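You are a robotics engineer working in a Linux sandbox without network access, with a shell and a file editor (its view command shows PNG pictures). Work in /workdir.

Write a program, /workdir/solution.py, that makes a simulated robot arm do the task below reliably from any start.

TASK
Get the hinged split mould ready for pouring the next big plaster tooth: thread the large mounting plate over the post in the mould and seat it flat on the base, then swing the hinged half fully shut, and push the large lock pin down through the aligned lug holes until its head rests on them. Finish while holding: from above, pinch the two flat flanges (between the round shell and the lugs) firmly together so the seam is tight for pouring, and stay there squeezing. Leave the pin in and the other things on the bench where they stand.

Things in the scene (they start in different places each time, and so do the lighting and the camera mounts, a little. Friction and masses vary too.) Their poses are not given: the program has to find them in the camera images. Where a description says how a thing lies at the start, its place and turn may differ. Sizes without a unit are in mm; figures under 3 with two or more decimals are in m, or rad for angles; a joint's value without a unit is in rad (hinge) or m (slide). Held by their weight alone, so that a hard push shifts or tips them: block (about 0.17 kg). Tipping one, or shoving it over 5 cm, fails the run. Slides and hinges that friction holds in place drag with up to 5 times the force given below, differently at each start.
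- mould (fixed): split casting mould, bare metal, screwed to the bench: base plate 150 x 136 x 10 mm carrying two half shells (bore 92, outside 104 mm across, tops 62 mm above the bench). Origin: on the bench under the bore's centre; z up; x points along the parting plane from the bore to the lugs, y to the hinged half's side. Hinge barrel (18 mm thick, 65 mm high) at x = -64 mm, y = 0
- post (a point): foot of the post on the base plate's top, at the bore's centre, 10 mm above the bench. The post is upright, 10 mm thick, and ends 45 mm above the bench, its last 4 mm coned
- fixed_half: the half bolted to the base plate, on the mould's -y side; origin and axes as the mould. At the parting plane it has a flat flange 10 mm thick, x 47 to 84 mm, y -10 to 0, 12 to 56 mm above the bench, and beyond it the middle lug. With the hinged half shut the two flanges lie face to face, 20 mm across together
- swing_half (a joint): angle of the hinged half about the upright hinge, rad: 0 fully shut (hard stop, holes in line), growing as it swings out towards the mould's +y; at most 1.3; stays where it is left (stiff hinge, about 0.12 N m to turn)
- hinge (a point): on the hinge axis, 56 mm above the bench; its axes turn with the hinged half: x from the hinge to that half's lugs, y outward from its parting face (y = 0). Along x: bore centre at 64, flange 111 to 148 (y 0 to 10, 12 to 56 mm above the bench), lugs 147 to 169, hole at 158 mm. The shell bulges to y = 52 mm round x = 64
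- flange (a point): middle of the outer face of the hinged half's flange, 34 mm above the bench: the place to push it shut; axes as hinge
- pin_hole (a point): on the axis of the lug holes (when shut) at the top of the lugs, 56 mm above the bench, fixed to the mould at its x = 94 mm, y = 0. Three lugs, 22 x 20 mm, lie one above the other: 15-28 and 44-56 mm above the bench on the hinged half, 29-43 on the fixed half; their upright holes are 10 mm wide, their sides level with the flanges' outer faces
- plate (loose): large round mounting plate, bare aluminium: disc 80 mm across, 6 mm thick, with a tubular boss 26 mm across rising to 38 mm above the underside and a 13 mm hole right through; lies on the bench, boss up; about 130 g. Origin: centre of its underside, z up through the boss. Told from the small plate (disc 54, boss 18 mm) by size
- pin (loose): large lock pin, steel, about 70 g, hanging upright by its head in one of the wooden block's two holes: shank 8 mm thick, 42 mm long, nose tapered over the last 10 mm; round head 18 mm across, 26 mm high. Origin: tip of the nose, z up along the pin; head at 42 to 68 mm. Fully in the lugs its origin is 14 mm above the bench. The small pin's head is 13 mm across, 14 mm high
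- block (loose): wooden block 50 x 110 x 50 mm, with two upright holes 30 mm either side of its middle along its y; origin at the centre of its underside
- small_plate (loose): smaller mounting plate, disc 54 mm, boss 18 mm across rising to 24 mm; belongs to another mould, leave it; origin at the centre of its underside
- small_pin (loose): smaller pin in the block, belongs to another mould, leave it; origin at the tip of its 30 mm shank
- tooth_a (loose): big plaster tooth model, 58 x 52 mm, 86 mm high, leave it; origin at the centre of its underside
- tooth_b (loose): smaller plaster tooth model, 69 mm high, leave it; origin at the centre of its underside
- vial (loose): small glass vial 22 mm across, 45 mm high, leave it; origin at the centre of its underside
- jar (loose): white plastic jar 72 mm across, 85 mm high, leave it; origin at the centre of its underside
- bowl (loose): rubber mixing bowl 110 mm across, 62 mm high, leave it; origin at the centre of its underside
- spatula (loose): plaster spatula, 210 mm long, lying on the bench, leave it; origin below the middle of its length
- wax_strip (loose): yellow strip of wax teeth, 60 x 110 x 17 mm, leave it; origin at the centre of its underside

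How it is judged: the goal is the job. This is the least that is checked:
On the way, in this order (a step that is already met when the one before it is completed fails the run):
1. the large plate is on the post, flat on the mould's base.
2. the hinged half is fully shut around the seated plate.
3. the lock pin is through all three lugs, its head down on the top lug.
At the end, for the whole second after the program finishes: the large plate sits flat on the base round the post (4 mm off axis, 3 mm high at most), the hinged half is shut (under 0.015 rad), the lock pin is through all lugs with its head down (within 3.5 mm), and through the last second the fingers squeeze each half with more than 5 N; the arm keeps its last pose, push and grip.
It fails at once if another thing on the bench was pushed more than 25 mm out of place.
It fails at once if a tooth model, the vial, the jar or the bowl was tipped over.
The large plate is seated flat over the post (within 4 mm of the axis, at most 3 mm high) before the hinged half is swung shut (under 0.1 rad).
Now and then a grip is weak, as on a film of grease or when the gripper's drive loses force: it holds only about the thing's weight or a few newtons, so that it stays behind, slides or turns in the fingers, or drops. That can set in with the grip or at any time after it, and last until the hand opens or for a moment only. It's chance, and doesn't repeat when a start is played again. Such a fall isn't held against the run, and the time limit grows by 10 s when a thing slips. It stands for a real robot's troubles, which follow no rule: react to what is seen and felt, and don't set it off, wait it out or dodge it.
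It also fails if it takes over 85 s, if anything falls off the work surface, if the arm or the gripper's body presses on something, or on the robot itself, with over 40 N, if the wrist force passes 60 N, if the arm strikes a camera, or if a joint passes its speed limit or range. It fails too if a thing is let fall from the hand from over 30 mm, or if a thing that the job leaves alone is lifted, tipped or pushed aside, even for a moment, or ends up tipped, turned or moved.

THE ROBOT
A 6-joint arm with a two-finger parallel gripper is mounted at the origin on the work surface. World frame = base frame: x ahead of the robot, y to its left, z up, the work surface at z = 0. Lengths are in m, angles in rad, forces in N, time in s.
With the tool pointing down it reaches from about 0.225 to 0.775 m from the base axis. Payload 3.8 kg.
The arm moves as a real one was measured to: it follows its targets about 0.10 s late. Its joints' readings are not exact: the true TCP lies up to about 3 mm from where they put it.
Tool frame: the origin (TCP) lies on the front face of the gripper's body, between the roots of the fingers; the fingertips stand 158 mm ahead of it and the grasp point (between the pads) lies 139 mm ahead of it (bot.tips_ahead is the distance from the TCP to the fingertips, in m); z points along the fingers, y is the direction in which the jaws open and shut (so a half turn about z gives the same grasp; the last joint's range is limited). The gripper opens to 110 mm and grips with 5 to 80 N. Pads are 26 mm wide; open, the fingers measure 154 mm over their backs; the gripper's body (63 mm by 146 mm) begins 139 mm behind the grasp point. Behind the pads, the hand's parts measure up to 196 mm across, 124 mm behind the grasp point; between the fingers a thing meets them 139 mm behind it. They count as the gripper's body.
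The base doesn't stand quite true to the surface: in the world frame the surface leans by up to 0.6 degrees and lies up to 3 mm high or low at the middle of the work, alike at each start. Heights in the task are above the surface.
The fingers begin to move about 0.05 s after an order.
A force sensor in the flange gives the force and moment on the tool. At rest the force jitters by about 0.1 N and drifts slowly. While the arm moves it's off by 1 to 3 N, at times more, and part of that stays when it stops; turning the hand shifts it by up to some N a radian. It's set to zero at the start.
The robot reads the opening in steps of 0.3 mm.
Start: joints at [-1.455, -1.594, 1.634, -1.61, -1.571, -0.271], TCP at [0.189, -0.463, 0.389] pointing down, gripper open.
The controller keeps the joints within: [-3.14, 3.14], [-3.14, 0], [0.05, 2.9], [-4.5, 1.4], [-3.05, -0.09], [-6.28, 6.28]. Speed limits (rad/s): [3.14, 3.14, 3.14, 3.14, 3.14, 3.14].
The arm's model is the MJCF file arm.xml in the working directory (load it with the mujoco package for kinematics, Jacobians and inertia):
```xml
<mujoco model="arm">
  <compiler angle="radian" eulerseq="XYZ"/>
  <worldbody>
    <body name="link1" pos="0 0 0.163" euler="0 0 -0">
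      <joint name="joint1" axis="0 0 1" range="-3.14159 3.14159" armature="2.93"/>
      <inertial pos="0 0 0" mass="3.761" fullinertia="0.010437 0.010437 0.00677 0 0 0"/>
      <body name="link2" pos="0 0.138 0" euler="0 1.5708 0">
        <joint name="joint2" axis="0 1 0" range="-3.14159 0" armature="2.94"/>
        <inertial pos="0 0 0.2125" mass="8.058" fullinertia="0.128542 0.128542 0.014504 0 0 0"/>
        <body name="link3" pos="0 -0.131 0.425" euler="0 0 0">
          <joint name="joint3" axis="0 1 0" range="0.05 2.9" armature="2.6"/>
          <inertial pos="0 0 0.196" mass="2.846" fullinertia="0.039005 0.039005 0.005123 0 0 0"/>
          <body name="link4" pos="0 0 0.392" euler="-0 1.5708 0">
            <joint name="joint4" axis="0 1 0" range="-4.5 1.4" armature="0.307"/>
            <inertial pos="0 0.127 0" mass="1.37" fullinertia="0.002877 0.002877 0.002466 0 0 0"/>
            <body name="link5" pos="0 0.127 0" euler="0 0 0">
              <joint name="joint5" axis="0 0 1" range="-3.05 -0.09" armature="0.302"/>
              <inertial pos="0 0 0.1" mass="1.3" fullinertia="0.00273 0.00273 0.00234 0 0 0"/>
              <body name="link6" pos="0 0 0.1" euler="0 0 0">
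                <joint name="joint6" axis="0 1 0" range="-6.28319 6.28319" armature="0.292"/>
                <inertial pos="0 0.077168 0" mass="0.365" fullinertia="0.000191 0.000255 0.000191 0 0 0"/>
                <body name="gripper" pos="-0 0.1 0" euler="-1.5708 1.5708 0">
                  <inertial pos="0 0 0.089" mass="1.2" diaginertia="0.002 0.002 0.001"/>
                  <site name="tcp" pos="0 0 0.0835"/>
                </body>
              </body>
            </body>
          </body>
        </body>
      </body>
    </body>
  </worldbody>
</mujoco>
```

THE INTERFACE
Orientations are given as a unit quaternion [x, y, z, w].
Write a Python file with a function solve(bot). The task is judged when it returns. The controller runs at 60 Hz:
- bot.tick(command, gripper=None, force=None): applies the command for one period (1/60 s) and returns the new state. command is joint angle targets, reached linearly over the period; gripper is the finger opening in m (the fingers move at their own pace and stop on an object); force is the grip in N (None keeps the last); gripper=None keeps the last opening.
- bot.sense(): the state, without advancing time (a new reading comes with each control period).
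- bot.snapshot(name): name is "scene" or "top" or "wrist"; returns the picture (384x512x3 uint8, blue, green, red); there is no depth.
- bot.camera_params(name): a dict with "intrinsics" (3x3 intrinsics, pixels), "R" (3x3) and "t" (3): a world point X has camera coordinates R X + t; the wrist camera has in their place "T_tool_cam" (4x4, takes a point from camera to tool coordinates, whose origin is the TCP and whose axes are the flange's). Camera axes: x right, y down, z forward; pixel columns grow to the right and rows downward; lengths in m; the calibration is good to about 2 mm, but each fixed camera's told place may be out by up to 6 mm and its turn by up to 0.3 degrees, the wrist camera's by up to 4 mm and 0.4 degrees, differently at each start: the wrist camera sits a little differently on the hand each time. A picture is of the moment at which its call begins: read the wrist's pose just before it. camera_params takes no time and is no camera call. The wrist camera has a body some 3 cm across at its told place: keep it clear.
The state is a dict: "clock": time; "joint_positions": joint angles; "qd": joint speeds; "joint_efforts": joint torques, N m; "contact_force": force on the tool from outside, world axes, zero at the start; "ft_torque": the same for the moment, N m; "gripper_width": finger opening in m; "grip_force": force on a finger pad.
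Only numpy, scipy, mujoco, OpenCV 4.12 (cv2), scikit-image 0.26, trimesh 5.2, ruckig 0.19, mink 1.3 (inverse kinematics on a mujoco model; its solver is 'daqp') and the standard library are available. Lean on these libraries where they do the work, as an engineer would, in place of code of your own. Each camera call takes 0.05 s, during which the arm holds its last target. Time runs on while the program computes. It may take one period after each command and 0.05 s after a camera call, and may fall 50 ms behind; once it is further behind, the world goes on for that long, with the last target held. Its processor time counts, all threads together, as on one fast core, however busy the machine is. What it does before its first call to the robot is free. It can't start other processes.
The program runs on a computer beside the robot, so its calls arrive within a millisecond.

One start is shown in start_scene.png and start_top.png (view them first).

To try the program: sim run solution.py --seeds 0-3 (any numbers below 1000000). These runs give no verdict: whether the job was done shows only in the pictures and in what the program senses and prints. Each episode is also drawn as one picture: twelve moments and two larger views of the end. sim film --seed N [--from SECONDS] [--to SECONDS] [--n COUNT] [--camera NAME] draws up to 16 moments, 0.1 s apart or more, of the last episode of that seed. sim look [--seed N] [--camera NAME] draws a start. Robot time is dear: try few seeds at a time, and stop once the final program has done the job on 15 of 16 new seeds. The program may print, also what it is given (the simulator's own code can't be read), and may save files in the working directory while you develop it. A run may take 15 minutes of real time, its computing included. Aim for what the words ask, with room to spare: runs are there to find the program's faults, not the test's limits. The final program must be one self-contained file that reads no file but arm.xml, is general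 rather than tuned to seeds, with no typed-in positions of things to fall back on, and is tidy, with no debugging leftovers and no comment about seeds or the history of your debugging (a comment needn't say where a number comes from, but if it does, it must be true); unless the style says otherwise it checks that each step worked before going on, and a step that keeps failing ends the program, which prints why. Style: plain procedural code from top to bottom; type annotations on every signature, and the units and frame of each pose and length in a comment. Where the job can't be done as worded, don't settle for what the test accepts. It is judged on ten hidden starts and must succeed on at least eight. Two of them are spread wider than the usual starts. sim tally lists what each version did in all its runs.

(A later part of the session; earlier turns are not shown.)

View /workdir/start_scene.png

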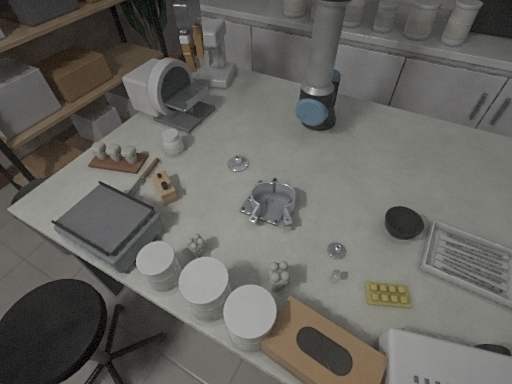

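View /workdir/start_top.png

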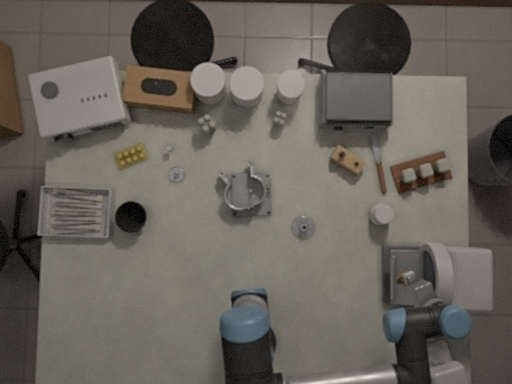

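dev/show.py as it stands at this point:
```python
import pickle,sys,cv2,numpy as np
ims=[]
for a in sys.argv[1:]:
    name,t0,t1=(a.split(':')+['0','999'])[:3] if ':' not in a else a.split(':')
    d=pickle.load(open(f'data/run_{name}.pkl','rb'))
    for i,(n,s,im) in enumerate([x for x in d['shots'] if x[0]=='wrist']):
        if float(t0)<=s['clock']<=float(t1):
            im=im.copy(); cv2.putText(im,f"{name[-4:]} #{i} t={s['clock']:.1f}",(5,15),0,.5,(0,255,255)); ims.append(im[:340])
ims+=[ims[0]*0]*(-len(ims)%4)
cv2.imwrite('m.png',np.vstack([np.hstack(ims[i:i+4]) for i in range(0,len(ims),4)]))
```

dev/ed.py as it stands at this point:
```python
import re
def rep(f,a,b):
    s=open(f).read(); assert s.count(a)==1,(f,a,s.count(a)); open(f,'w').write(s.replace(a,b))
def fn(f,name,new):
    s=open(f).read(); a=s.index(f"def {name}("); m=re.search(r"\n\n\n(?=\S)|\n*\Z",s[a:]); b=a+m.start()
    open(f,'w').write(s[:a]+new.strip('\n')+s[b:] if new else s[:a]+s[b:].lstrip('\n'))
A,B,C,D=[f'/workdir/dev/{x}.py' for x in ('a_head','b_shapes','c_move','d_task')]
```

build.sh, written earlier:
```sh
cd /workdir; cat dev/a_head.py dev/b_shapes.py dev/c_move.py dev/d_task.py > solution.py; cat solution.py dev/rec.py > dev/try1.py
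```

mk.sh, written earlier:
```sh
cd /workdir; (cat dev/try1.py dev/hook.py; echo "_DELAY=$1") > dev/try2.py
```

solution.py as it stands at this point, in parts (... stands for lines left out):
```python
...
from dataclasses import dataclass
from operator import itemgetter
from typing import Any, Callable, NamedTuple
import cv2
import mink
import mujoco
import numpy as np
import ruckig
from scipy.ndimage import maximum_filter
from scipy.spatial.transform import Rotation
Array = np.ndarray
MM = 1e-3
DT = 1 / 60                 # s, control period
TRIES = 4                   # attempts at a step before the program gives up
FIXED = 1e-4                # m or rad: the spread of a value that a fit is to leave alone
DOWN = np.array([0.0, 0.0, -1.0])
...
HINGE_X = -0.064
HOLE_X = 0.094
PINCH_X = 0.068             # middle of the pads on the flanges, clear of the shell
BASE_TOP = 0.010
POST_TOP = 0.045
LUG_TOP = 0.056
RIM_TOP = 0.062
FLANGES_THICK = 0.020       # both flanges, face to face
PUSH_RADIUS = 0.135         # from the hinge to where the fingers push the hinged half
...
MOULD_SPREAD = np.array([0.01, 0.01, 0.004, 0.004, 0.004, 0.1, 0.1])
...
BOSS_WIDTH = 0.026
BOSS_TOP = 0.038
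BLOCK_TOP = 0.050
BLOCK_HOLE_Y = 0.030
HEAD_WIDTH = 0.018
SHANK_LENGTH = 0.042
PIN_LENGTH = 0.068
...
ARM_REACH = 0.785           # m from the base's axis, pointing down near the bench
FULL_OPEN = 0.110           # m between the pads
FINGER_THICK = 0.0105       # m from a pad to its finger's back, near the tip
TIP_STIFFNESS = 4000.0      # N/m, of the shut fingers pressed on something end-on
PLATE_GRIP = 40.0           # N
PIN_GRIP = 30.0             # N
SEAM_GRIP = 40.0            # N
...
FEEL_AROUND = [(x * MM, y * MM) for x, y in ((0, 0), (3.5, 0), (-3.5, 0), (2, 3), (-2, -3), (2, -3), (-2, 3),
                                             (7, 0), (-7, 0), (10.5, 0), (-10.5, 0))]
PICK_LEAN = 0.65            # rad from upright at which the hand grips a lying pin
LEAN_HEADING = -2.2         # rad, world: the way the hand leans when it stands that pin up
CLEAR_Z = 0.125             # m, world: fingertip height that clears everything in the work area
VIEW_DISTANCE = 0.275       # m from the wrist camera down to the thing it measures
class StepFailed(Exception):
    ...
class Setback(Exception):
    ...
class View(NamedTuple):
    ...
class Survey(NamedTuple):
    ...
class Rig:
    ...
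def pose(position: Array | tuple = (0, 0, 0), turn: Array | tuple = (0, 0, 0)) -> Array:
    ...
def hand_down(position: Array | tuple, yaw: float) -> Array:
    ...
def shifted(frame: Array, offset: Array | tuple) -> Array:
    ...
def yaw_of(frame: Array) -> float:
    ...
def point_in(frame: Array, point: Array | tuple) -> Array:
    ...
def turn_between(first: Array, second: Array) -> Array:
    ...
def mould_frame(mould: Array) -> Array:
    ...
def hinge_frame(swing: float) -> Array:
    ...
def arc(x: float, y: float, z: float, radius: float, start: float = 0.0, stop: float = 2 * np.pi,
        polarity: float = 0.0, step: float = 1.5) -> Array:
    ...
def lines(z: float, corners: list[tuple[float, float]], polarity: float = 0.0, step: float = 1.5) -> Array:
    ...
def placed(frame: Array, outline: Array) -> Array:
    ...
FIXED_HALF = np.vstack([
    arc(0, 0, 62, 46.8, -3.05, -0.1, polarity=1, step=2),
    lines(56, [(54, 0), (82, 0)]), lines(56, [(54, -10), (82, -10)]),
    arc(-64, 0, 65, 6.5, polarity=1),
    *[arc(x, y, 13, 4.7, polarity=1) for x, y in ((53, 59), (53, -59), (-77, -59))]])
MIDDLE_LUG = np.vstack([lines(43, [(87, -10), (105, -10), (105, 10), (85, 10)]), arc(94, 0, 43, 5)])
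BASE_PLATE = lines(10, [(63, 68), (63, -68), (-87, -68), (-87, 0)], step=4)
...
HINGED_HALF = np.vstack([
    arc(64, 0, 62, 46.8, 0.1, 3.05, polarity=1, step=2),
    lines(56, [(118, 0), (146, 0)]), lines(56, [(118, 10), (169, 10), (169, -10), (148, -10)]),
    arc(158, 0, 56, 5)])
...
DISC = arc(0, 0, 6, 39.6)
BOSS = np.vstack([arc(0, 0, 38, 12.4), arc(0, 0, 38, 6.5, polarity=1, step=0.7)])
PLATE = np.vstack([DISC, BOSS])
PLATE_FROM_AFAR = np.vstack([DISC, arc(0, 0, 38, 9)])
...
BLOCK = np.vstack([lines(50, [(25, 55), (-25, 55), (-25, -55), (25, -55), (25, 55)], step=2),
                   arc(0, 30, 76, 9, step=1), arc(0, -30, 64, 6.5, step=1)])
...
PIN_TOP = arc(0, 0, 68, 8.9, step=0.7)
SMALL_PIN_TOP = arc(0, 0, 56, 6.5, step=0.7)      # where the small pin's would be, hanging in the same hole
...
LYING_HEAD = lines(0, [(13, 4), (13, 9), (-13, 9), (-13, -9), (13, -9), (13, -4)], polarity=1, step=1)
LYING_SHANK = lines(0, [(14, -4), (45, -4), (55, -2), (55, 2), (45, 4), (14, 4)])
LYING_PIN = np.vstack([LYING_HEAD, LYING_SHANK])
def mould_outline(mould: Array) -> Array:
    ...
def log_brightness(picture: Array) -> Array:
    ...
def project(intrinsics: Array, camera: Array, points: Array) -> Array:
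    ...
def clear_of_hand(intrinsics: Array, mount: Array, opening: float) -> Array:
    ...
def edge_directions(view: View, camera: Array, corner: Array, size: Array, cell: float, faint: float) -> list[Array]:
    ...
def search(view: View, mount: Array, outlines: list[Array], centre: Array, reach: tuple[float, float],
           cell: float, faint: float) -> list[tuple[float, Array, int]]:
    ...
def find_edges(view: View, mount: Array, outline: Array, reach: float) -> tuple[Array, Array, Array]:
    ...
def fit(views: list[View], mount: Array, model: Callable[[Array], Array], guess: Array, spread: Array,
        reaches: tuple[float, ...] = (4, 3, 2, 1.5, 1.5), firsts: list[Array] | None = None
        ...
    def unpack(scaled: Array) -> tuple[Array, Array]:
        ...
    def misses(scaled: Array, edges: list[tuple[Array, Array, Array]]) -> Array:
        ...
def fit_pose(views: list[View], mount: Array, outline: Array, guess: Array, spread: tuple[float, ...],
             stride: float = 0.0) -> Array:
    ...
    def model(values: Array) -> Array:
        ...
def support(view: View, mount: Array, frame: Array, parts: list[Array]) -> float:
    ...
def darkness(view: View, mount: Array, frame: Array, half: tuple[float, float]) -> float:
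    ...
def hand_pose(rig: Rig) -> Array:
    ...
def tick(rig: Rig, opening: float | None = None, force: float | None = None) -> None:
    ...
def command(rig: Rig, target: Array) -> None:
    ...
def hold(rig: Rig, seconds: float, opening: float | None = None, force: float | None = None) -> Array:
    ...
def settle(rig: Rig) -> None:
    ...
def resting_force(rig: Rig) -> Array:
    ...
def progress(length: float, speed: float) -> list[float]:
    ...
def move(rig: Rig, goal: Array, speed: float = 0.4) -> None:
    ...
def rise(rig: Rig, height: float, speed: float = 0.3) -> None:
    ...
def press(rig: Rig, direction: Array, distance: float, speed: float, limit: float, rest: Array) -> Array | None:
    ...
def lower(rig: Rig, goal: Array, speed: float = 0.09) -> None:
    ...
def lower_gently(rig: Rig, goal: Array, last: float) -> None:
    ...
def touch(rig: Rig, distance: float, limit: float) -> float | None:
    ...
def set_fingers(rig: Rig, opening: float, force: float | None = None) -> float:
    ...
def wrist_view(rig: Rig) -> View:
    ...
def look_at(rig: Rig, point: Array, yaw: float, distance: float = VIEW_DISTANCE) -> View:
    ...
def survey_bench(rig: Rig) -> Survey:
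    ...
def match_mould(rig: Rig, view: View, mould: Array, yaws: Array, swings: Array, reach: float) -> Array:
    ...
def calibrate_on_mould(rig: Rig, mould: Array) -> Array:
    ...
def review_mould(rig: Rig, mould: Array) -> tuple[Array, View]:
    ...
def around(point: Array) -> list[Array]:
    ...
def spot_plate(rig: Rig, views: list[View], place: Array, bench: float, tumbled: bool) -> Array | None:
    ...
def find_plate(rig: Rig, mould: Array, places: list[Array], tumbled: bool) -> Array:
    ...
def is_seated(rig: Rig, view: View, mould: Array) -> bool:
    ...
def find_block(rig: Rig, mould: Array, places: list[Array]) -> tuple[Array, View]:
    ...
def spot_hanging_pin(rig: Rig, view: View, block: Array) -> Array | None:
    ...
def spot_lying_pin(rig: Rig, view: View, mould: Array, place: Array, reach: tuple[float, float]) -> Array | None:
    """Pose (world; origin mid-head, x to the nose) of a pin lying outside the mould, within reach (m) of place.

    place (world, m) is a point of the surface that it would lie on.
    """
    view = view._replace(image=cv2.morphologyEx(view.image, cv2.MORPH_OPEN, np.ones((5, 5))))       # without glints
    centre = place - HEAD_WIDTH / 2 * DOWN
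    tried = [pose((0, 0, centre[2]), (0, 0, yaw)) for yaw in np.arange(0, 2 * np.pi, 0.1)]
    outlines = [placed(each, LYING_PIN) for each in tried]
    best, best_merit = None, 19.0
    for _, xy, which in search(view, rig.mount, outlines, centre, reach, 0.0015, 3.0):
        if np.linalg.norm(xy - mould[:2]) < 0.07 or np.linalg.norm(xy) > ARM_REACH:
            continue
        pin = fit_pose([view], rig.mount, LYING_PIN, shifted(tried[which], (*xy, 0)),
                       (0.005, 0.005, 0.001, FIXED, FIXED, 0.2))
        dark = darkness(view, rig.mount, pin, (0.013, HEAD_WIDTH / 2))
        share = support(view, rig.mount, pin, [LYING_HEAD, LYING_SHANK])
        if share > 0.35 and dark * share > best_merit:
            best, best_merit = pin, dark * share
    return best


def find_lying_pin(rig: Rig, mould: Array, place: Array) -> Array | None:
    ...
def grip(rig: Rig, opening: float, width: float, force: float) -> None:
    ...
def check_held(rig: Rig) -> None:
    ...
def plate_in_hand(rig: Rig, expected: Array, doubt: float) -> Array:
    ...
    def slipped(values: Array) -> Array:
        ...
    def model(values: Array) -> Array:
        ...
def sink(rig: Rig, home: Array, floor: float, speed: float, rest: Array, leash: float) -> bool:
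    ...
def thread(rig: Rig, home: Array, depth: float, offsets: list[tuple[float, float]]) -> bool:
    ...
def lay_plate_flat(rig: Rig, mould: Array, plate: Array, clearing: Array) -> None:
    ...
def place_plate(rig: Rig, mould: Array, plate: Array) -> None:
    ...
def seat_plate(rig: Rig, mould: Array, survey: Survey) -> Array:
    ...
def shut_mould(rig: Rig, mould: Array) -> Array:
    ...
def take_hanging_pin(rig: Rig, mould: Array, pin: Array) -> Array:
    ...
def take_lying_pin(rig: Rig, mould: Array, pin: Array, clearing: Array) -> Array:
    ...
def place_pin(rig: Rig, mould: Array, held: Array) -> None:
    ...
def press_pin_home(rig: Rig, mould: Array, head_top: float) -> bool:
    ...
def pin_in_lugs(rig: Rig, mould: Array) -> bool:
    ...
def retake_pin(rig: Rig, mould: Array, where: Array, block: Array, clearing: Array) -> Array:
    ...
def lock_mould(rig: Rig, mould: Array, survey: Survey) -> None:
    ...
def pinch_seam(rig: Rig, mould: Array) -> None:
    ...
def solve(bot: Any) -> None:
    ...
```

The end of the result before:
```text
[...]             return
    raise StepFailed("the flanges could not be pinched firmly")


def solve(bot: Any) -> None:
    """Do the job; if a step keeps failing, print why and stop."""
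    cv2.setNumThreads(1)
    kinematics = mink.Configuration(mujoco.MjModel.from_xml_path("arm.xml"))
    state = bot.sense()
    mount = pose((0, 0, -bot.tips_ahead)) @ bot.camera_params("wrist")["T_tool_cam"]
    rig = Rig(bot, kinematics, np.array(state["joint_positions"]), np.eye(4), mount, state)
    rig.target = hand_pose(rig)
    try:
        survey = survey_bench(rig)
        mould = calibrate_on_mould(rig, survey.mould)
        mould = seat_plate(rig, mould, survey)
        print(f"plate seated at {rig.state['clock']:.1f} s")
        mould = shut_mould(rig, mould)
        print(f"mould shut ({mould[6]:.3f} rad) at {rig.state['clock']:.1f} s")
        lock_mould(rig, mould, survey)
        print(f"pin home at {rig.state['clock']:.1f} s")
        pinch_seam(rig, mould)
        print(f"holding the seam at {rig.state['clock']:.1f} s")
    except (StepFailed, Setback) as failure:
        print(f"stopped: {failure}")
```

```bash
cd /workdir; python dev/show.py 223534479:33:43 223530756:33:43; cp m.png m1.png; grep -v -e darkness -e support data/run_223534479.txt | tail -5;  grep -v -e darkness -e support data/run_223530756.txt | tail -5; cat dev/a_head.py dev/c_move.py
```

View /workdir/m1.png

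```text
28.48 match_mould [577.3 -13.7   1.2  -1.5   0.6 487.2  -0.4]
31.55 press (np.float64(39.2), None, array([ 623.6, -218. ,   84.1])) v=0.2 lim=8.0 peak=2.5
32.53 press (np.float64(28.0), None, array([ 623.6, -218. ,   56.1])) v=0.05 lim=8.0 peak=1.9
32.90 set_fingers ((0.0, 10.0), 15.5, 10.0)
33.10 set_fingers ((0.0, 30.0), 14.7, 30.0)
28.38 match_mould [588.7 -52.8   0.8  -0.6  -1.3 -60.3  -1.4]
31.41 press (np.float64(38.1), None, array([ 589.7, -254. ,   84.8])) v=0.2 lim=8.0 peak=2.2
32.38 press (np.float64(28.0), None, array([ 589.7, -254. ,   56.8])) v=0.05 lim=8.0 peak=1.9
32.74 set_fingers ((0.0, 10.0), 15.5, 10.0)
32.94 set_fingers ((0.0, 30.0), 14.7, 30.1)
"""Get the hinged split mould ready for pouring: seat the plate, shut the mould, pin it, pinch the seam.

Units are m, rad, N and s unless a comment says mm. A pose is a 4x4 matrix that takes a point from the
thing's own frame to the frame named beside it. The frames:
  world      the robot's base frame
  fingertip  the tool frame, moved out along its z to the fingertips
  mould      on the bench under the bore's centre: x to the lugs, y to the hinged half, z up
  hinge      on the bench under the hinge, turning with the hinged half: x to its lugs, z up
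  plate, block, pin   at the middle of the underside (the pin: tip of the nose), z up through the thing
"The mould's values" are seven numbers: its position (world, m), rotation vector (rad) and swing (rad).

Things are found by matching their outlines to edges in the pictures: roughly in the top camera's, then
closely in the wrist camera's. Every approach is stopped by the wrist force.
"""
from dataclasses import dataclass
from operator import itemgetter
from typing import Any, Callable, NamedTuple

import cv2
import mink
import mujoco
import numpy as np
import ruckig
from scipy.ndimage import maximum_filter
from scipy.spatial.transform import Rotation

Array = np.ndarray
MM = 1e-3
DT = 1 / 60                 # s, control period
TRIES = 4                   # attempts at a step before the program gives up
FIXED = 1e-4                # m or rad: the spread of a value that a fit is to leave alone
DOWN = np.array([0.0, 0.0, -1.0])

# The mould, mould frame, m.
HINGE_X = -0.064
HOLE_X = 0.094
PINCH_X = 0.068             # middle of the pads on the flanges, clear of the shell
BASE_TOP = 0.010
POST_TOP = 0.045
LUG_TOP = 0.056
RIM_TOP = 0.062
FLANGES_THICK = 0.020       # both flanges, face to face
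PUSH_RADIUS = 0.135         # from the hinge to where the fingers push the hinged half

# How far a fit may move the mould's position (m), rotation vector (rad) and swing (rad).
MOULD_SPREAD = np.array([0.01, 0.01, 0.004, 0.004, 0.004, 0.1, 0.1])

# The loose things, each in its own frame, m.
BOSS_WIDTH = 0.026
BOSS_TOP = 0.038
BLOCK_TOP = 0.050
BLOCK_HOLE_Y = 0.030
HEAD_WIDTH = 0.018
SHANK_LENGTH = 0.042
PIN_LENGTH = 0.068

# The hand.
ARM_REACH = 0.785           # m from the base's axis, pointing down near the bench
FULL_OPEN = 0.110           # m between the pads
FINGER_THICK = 0.0105       # m from a pad to its finger's back, near the tip
TIP_STIFFNESS = 4000.0      # N/m, of the shut fingers pressed on something end-on
PLATE_GRIP = 40.0           # N
PIN_GRIP = 30.0             # N
SEAM_GRIP = 40.0            # N
# Where to try threading, m along and across the pads; most are along them, the way a held thing can turn.
FEEL_AROUND = [(x * MM, y * MM) for x, y in ((0, 0), (3.5, 0), (-3.5, 0), (2, 3), (-2, -3), (2, -3), (-2, 3),
                                             (7, 0), (-7, 0), (10.5, 0), (-10.5, 0))]
PICK_LEAN = 0.65            # rad from upright at which the hand grips a lying pin
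LEAN_HEADING = -2.2         # rad, world: the way the hand leans when it stands that pin up
CLEAR_Z = 0.125             # m, world: fingertip height that clears everything in the work area
VIEW_DISTANCE = 0.275       # m from the wrist camera down to the thing it measures


class StepFailed(Exception):
    """A step cannot be done; the message says why."""


class Setback(Exception):
    """An attempt went wrong in a way that another attempt may mend."""


class View(NamedTuple):
    """One picture and the place it was taken from."""
    image: Array            # log brightness of each colour, so that edges count by their contrast
    intrinsics: Array       # 3x3, pixels
    carrier: Array          # pose in world of what carries the camera (fingertip frame; identity if fixed)
    clear: Array            # per pixel: 1 where the hand does not hide the scene


class Survey(NamedTuple):
    """What the top camera shows at the start; places are world xy, m, the likeliest first."""
    mould: Array            # the mould's values
    plate_places: list[Array]
    block_places: list[Array]
    clearing: Array         # middle of the widest empty patch of bench


@dataclass
class Rig:
    """The robot and what the program has learnt about it."""
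    bot: Any
    kinematics: mink.Configuration
    joints: Array           # rad, last commanded
    target: Array           # last commanded pose of the fingertip frame, world
    mount: Array            # pose of the wrist camera, fingertip frame
    state: dict             # the latest readings
    held_width: float = 0.0     # m between the pads when the thing now held was gripped; 0 if none is
    lost_at: Array | None = None    # where the fingertips were when that thing left them, world, m


# ---------------------------------------------------------------- poses

def pose(position: Array | tuple = (0, 0, 0), turn: Array | tuple = (0, 0, 0)) -> Array:
    """Pose from a position (m) and a rotation vector (rad)."""
    matrix = np.eye(4)
    matrix[:3, :3] = cv2.Rodrigues(np.asarray(turn, float))[0]
    matrix[:3, 3] = position
    return matrix


def hand_down(position: Array | tuple, yaw: float) -> Array:
    """Fingertip pose at position (m), pointing down, its x axis at yaw (rad); same frame as position."""
    return pose(position, (0, 0, yaw)) @ pose(turn=(np.pi, 0, 0))


def shifted(frame: Array, offset: Array | tuple) -> Array:
    """The pose moved by offset (m), which is given in the pose's parent frame."""
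    return pose(offset) @ frame


def yaw_of(frame: Array) -> float:
    """Heading of the pose's x axis about the parent's z, rad."""
    return float(np.arctan2(frame[1, 0], frame[0, 0]))


def point_in(frame: Array, point: Array | tuple) -> Array:
    """A point (m) of the pose's own frame, in the parent frame."""
    return frame[:3, :3] @ point + frame[:3, 3]


def turn_between(first: Array, second: Array) -> Array:
    """Rotation vector (rad) from one pose to another, in the first one's axes."""
    return Rotation.from_matrix(first[:3, :3].T @ second[:3, :3]).as_rotvec()


def mould_frame(mould: Array) -> Array:
    """Level pose of the mould in world from its values, true at the height of the lugs."""
    centre = point_in(pose(mould[:3], mould[3:6]), (0, 0, LUG_TOP))
    return pose(centre + LUG_TOP * DOWN, (0, 0, mould[5]))


def hinge_frame(swing: float) -> Array:
    """Pose of the hinged half at angle swing (rad), mould frame; origin on the bench under the hinge."""
    return pose((HINGE_X, 0, 0), (0, 0, swing))


# ---------------------------------------------------------------- moving and feeling

def hand_pose(rig: Rig) -> Array:
    """Measured pose of the fingertip frame, world."""
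    rig.kinematics.update(rig.state["joint_positions"])
    tcp = rig.kinematics.get_transform_frame_to_world("tcp", "site").as_matrix()
    return tcp @ pose((0, 0, rig.bot.tips_ahead))


def tick(rig: Rig, opening: float | None = None, force: float | None = None) -> None:
    """Run one control period, and note where the hand was if what it held has gone."""
    rig.state = rig.bot.tick(rig.joints, opening, force)
    if rig.held_width and rig.state["gripper_width"] < 0.5 * rig.held_width:
        rig.held_width, rig.lost_at = 0.0, hand_pose(rig)[:3, 3]


def command(rig: Rig, target: Array) -> None:
    """Send the fingertip frame to target (world) in one period, or in more if a joint would be too fast."""
    task = mink.FrameTask("tcp", "site", position_cost=1.0, orientation_cost=1.0)
    task.set_target(mink.SE3.from_matrix(target @ pose((0, 0, -rig.bot.tips_ahead))))
    rig.kinematics.update(rig.joints)
    for _ in range(2):
        rig.kinematics.integrate_inplace(mink.solve_ik(rig.kinematics, [task], DT, "daqp", damping=1e-7), DT)
    if np.linalg.norm(task.compute_error(rig.kinematics)) > 2 * MM:
        raise StepFailed(f"the arm cannot reach {np.round(target[:3, 3], 3)}")
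    start, end = rig.joints, rig.kinematics.q
    periods = int(np.abs(end - start).max() / (2.4 * DT)) + 1
    for joints in np.linspace(start, end, periods + 1)[1:]:
        rig.joints = joints
        tick(rig)
    rig.target = target


def hold(rig: Rig, seconds: float, opening: float | None = None, force: float | None = None) -> Array:
    """Keep the arm's target, optionally order the fingers (m, N); return the mean wrist force (N, world)."""
    forces = []
    for _ in range(max(round(seconds / DT), 1)):
        tick(rig, opening, force)
        forces.append(rig.state["contact_force"])
    return np.mean(forces, 0)


def settle(rig: Rig) -> None:
    """Wait for the arm to reach its target."""
    for _ in range(24):
        tick(rig)
        if np.abs(rig.state["joint_positions"] - rig.joints).max() < 2e-4:
            return


def resting_force(rig: Rig) -> Array:
    """The wrist force (N, world) with the arm at rest, against which contacts are judged."""
    settle(rig)
    return hold(rig, 0.08)


def progress(length: float, speed: float) -> list[float]:
    """Share of a path of this length (m) done after each period, at up to speed (m/s), starting and ending at rest."""
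    length = max(length, 0.1 * MM)
    plan = ruckig.InputParameter(1)
    plan.current_position, plan.target_position = [0.0], [length]
    plan.max_velocity, plan.max_acceleration, plan.max_jerk = [speed], [1.5], [17.0]
    motion = ruckig.Trajectory(1)
    ruckig.Ruckig(1).calculate(plan, motion)
    return [motion.at_time(min(t, motion.duration))[0][0] / length for t in np.arange(DT, motion.duration + DT, DT)]


def move(rig: Rig, goal: Array, speed: float = 0.4) -> None:
    """Take the fingertip frame straight to goal (world) at up to speed (m/s)."""
    start = rig.target
    way, turn = goal[:3, 3] - start[:3, 3], turn_between(start, goal)
    # Leaning the hand swings the wrist round the fingertips; any turn counts as a path of 0.22 m a radian.
    length = max(np.linalg.norm(way) + 0.3 * np.linalg.norm(turn[:2]), 0.22 * np.linalg.norm(turn))
    for share in progress(length, speed):
        command(rig, shifted(start @ pose(turn=share * turn), share * way))


def rise(rig: Rig, height: float, speed: float = 0.3) -> None:
    """Lift the fingertips straight up to height (m, world) unless they are there already."""
    if rig.target[2, 3] < height - MM:
        move(rig, shifted(rig.target, (0, 0, height - rig.target[2, 3])), speed)


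def press(rig: Rig, direction: Array, distance: float, speed: float, limit: float, rest: Array) -> Array | None:
    """Advance by up to distance (m) along direction (world) at speed (m/s), stopping if limit (N) is felt.

    rest is the wrist force without contact. Returns the force that stopped it (N, world), or None.
    """
    start = rig.target
    for share in progress(distance, speed) + [1.0] * 6:         # and on, while the lagging arm catches up
        command(rig, shifted(start, direction * distance * share))
        force = rig.state["contact_force"] - rest
        if np.linalg.norm(force) > limit:
            lag = (rig.target - hand_pose(rig))[:3, 3] @ direction
            command(rig, shifted(rig.target, -direction * lag))
            return force
    return None


def lower(rig: Rig, goal: Array, speed: float = 0.09) -> None:
    """Go level to above goal (fingertip pose, world), then down to it; back off if something is in the way."""
    above = shifted(goal, (0, 0, rig.target[2, 3] - goal[2, 3]))
    move(rig, above)
    if press(rig, DOWN, above[2, 3] - goal[2, 3], speed, 8.0, resting_force(rig)) is not None:
        move(rig, above, 0.2)
        raise (StepFailed if rig.held_width else Setback)("the hand met something on its way down")


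def lower_gently(rig: Rig, goal: Array, last: float) -> None:
    """Lower the hand to goal (fingertip pose, world), or to just above what it meets in the last stretch (m)."""
    lower(rig, shifted(goal, (0, 0, last)), 0.15)
    if press(rig, DOWN, last, 0.03, 4.0, resting_force(rig)) is not None:
        move(rig, shifted(rig.target, (0, 0, 1.5 * MM)))


def touch(rig: Rig, distance: float, limit: float) -> float | None:
    """Press the fingertips down with limit N; return the surface's height (m, world), or None if distance m is free."""
    force = press(rig, DOWN, distance, 0.015, limit, resting_force(rig))
    return None if force is None else rig.target[2, 3] + force[2] / TIP_STIFFNESS


def set_fingers(rig: Rig, opening: float, force: float | None = None) -> float:
    """Order an opening (m) and a grip (N), wait until the fingers stand still, and return their opening."""
    rig.held_width = 0.0
    hold(rig, 0.15, opening, force)
    for _ in range(30):
        before = rig.state["gripper_width"]
        hold(rig, 0.05)
        if abs(rig.state["gripper_width"] - before) < 0.4 * MM:
            break
    return rig.state["gripper_width"]


def wrist_view(rig: Rig) -> View:
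    """Take a wrist picture once the arm is still."""
    settle(rig)
    carrier, opening = hand_pose(rig), rig.state["gripper_width"]
    image = cv2.GaussianBlur(log_brightness(rig.bot.snapshot("wrist")), None, 0.6)
    intrinsics = rig.bot.camera_params("wrist")["intrinsics"]
    return View(image, intrinsics, carrier, clear_of_hand(intrinsics, rig.mount, opening))


def look_at(rig: Rig, point: Array, yaw: float, distance: float = VIEW_DISTANCE) -> View:
    """Wrist picture from distance (m) nearly straight above point (world, m), the hand open and at yaw (rad)."""
    goal = hand_down(point, yaw) @ pose((0.045, 0, -distance - rig.mount[2, 3]))
    goal[2, 3] = max(goal[2, 3], CLEAR_Z - 0.015)
    rise(rig, CLEAR_Z)
    hold(rig, DT, FULL_OPEN)
    move(rig, goal)
    return wrist_view(rig)
```

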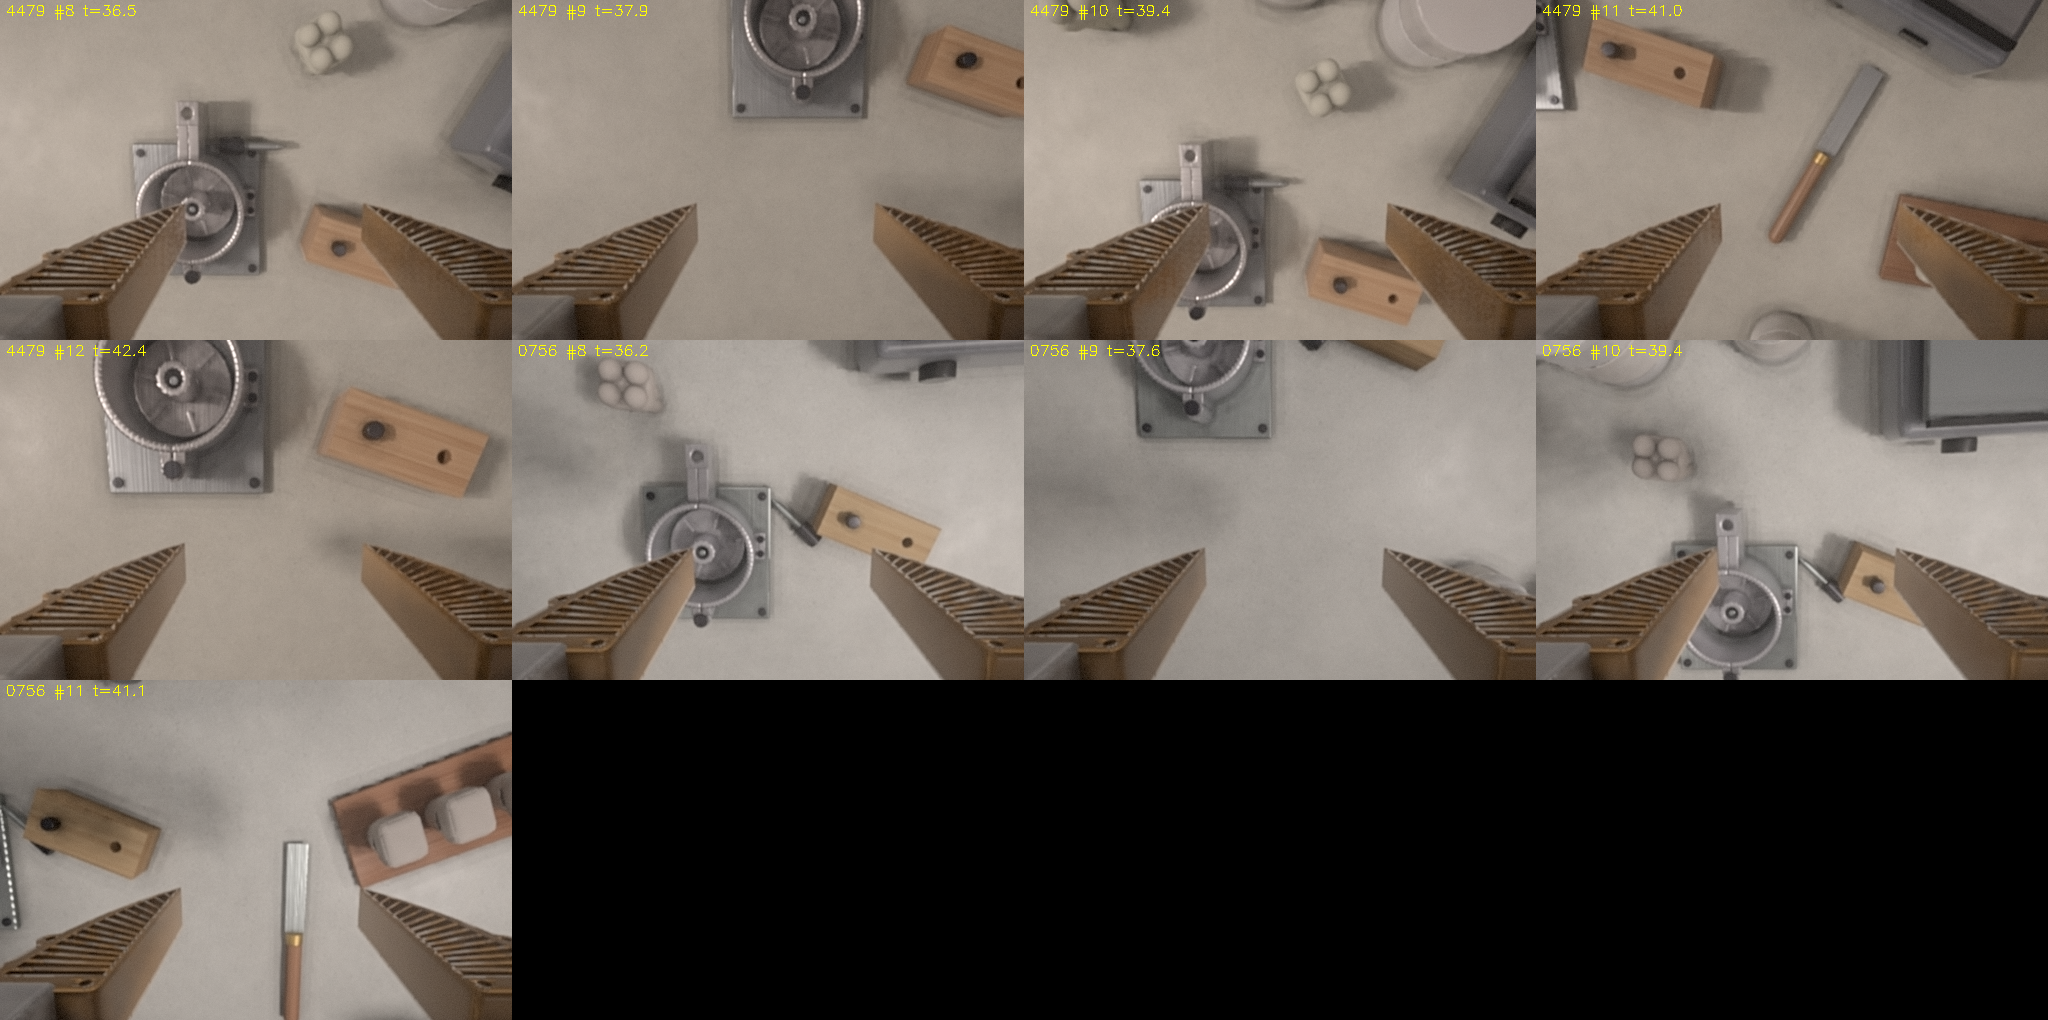

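```bash
cd /workdir; for f in $(grep -l darkness data/run_*.txt); do awk -v f=$f '/darkness/{d=$3; p=1; next} /support/{ if(p && $1>20 && $3>0.40) print f,$1,"dark",d,"share",$3,$4,$5,$6,$7; p=0; next} {p=0}' $f; done; cat dev/off.py; grep -n "def darkness" -A16 dev/b_shapes.py; grep -n "def support" -A22 dev/b_shapes.py; grep -n LYING dev/b_shapes.py
```

```text
data/run_222353671.txt 44.83 dark 75 share 0.71 (array([639.2, -42.8, 10.2]), array([-0.,
data/run_222353671.txt 46.07 dark 71 share 0.72 (array([638.5, -43.2, 9.6]), array([-0.,
data/run_222353671.txt 50.92 dark 77 share 0.73 (array([639.2, -42.7, 10. ]),
data/run_222353671.txt 52.23 dark 72 share 0.69 (array([638.4, -43.2, 9.3]), array([-0.,
data/run_222353671.txt 57.10 dark 75 share 0.74 (array([639.2, -42.8, 9.8]), array([-0.,
data/run_222353671.txt 58.36 dark 72 share 0.70 (array([638.5, -43.3, 9.6]), array([-0.,
data/run_222356739.txt 46.34 dark 32 share 0.49 (array([ 641.3, -189.5, 59.2]),
data/run_222356739.txt 46.34 dark 45 share 0.52 (array([ 797. , -270.6,
data/run_222356739.txt 46.34 dark 46 share 0.47 (array([ 792. , -312.7,
data/run_222356739.txt 46.34 dark 24 share 0.43 (array([ 601.9, -222.2, 10.
data/run_222356739.txt 51.48 dark 15 share 0.41 (array([ 644.8, -639.4, 9.9]),
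data/run_222834145.txt 34.27 dark 44 share 0.60 (array([567.9, 43.7, 10.1]), array([-0.,
data/run_222834145.txt 35.44 dark 37 share 0.65 (array([567.8, 43.4, 10.1]), array([-0.,
data/run_222886631.txt 35.93 dark 60 share 0.66 (array([638.7, 75. , 10.4]),
data/run_222886631.txt 37.12 dark 60 share 0.68 (array([638.3, 76.4, 10.4]), array([-0.,
data/run_222886631.txt 44.33 dark 64 share 0.56 (array([638.4, 75.6, 10.5]), array([-0.,
data/run_222886631.txt 45.45 dark 63 share 0.70 (array([638. , 75.6, 10.5]),
data/run_222904688.txt 59.28 dark 76 share 0.73 (array([ 628.2, -164.6, 10.2]),
data/run_222904688.txt 59.28 dark 47 share 0.53 (array([ 514.2, -425.4, 10.6]),
data/run_222904688.txt 59.28 dark 36 share 0.44 (array([ 598.4, -420.6, 10.4]),
data/run_222904688.txt 59.28 dark 11 share 0.43 (array([585.5, 21.7, 10.5]), array([-0.,
data/run_222904688.txt 60.38 dark 77 share 0.80 (array([ 628.1, -164.7, 10.2]),
data/run_223530756.txt 36.23 dark 26 share 0.63 (array([ 593.2, -163. ,
data/run_223530756.txt 39.38 dark 34 share 0.48 (array([ 595.7, -160.4, 10.2]),
data/run_223530756.txt 41.07 dark 9 share 0.41 (array([ 626.6, -229.4, 10.1]),
data/run_223534479.txt 36.48 dark 7 share 0.53 (array([648.8, -18. , 10.
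data/run_223534479.txt 39.40 dark 24 share 0.43 (array([ 634.6, -146.9, 10.
data/run_223534479.txt 41.01 dark 53 share 0.48 (array([ 544.9, -112.2, 10.1]),
data/run_223574724.txt 38.47 dark 77 share 0.57 (array([661.6, 109.5, 10.1]), array([-0.,
data/run_223574724.txt 39.73 dark 85 share 0.68 (array([660.9, 108.6, 10.1]), array([
import sys,pickle,re; sys.path.insert(0,'.'); sys.path.insert(0,'dev')
from solution import *
import solution as S
from v0 import draw
np.set_printoptions(precision=2,suppress=True,linewidth=170)
cv2.setNumThreads(1)
TIP=pose((0,0,.1578)); _M=mujoco.MjModel.from_xml_path('arm.xml'); _D=mujoco.MjData(_M)
def fk(q):
    _D.qpos[:]=q; mujoco.mj_kinematics(_M,_D); T=np.eye(4); T[:3,:3]=_D.site_xmat[0].reshape(3,3); T[:3,3]=_D.site_xpos[0]; return T@TIP
def load(name):
    d=pickle.load(open(f'data/run_{name}.pkl','rb')); K=d['cams']['wrist']['intrinsics']; HE=np.linalg.inv(TIP)@d['cams']['wrist']['T_tool_cam']
    W=[(s,im) for n,s,im in d['shots'] if n=='wrist']
    mk=lambda H:[View(cv2.GaussianBlur(log_brightness(im),None,.6),K,fk(s['joint_positions']),clear_of_hand(K,H,s['gripper_width'])) for s,im in W]
    if 'mount' in d: H,g=d['mount'],d['mould']
    else:
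        txt=open(f'data/run_{name}.txt').read().split('\n'); sd=[np.array(l.split('[')[1].strip(']').split(),float)/1000 for l in txt[:3]]
        g,H,q=fit(mk(HE)[:3],HE,mould_outline,np.mean(sd,0),MOULD_SPREAD,(2,2,1.5,1.5),sd); print('cal',g*1000,q)
        t=float([l.split()[2] for l in txt if ' touch ' in l][0]); e=t-LUG_TOP-g[2]; H=shifted(H,(0,0,-e)); g[2]+=e
    return Rig(None,None,None,None,H,None),g,mk(H),[im for s,im in W],[s for s,im in W]
238:def darkness(view: View, mount: Array, frame: Array, half: tuple[float, float]) -> float:
239-    """How much darker a patch of half size (m) at this pose (world) is than both its sides, in about per cent."""
240-    angle = np.linspace(0, 2 * np.pi, 32, endpoint=False)
241-    ring = np.c_[half[0] * np.cos(angle), half[1] * np.sin(angle), 0 * angle]
242-    points = np.vstack([0.35 * ring, 0.7 * ring, 1.8 * ring]) @ frame[:3, :3].T + frame[:3, 3]
243-    pixels = np.float32(project(view.intrinsics, view.carrier @ mount, points)[None])
244-    shades = cv2.remap(view.image, pixels, None, cv2.INTER_LINEAR, borderMode=cv2.BORDER_REPLICATE)[0].max(1)
245-    return float(np.percentile(np.minimum(shades[64:80], shades[80:]), 70) - np.median(shades[:64]))
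246-
227:def support(view: View, mount: Array, frame: Array, parts: list[Array]) -> float:
228-    """Share of its edges that the least well seen part shows, for a thing at this pose (world)."""
229-    shares = []
230-    for part in parts:
231-        outline = placed(frame, part)
232-        pixels, _, weight = find_edges(view, mount, outline, 2.5)
233-        miss = np.linalg.norm(pixels - project(view.intrinsics, view.carrier @ mount, outline[:, :3]), axis=1)
234-        shares.append(float(np.mean(weight * (miss < 1.2))))
235-    return min(shares)
236-
237-
238-def darkness(view: View, mount: Array, frame: Array, half: tuple[float, float]) -> float:
239-    """How much darker a patch of half size (m) at this pose (world) is than both its sides, in about per cent."""
240-    angle = np.linspace(0, 2 * np.pi, 32, endpoint=False)
241-    ring = np.c_[half[0] * np.cos(angle), half[1] * np.sin(angle), 0 * angle]
242-    points = np.vstack([0.35 * ring, 0.7 * ring, 1.8 * ring]) @ frame[:3, :3].T + frame[:3, 3]
243-    pixels = np.float32(project(view.intrinsics, view.carrier @ mount, points)[None])
244-    shades = cv2.remap(view.image, pixels, None, cv2.INTER_LINEAR, borderMode=cv2.BORDER_REPLICATE)[0].max(1)
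245-    return float(np.percentile(np.minimum(shades[64:80], shades[80:]), 70) - np.median(shades[:64]))
246-
57:LYING_HEAD = lines(0, [(13, 4), (13, 9), (-13, 9), (-13, -9), (13, -9), (13, -4)], polarity=1, step=1)
58:LYING_SHANK = lines(0, [(14, -4), (45, -4), (55, -2), (55, 2), (45, 4), (14, 4)])
59:LYING_PIN = np.vstack([LYING_HEAD, LYING_SHANK])
```

```bash
cd /workdir; cat > dev/e40.py <<'E'
from ed import *
rep(D,"best, best_merit = None, 19.0","best, best_merit = None, 0.52")
rep(D,"""        if share > 0.35 and dark * share > best_merit:
            best, best_merit = pin, dark * share
""","""        if dark > 0 and (merit := share + 0.002 * dark) > best_merit:
            best, best_merit = pin, merit
""")
E
(cd dev; python e40.py); sh dev/build.sh; cat dev/mk.sh; sh dev/mk.sh "{30.0:(2.0,2.1)}"; cat dev/hook.py 2>/dev/null | head -30
```

```text
cd /workdir; (cat dev/try1.py dev/hook.py; echo "_DELAY=$1") > dev/try2.py

import random as _r
_H=dict(t=None,done=set(),until=None)
def _HOOK(s,g,f):
    now=_NOW[0]
    if g==0.0 and f in _DELAY and f not in _H['done']:
        _H['done'].add(f); d=_r.uniform(*_DELAY[f]); _H['t']=now+d; _H['f']=f; _H['t0']=now; print('DROP planned',f,round(d,2),round(now+d,2))
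    if _H['t'] and s.last['grip_force']<1 and now>_H['t0']+.5: _H['t']=None
    if _H['t'] and now>=_H['t']:
        _H['t']=None; _H['until']=now+.2; return (.032 if _H['f']==40 else .023),None
    if _H['until'] and now>=_H['until']:
        _H['until']=None; return 0.0,None
    return g,f
```

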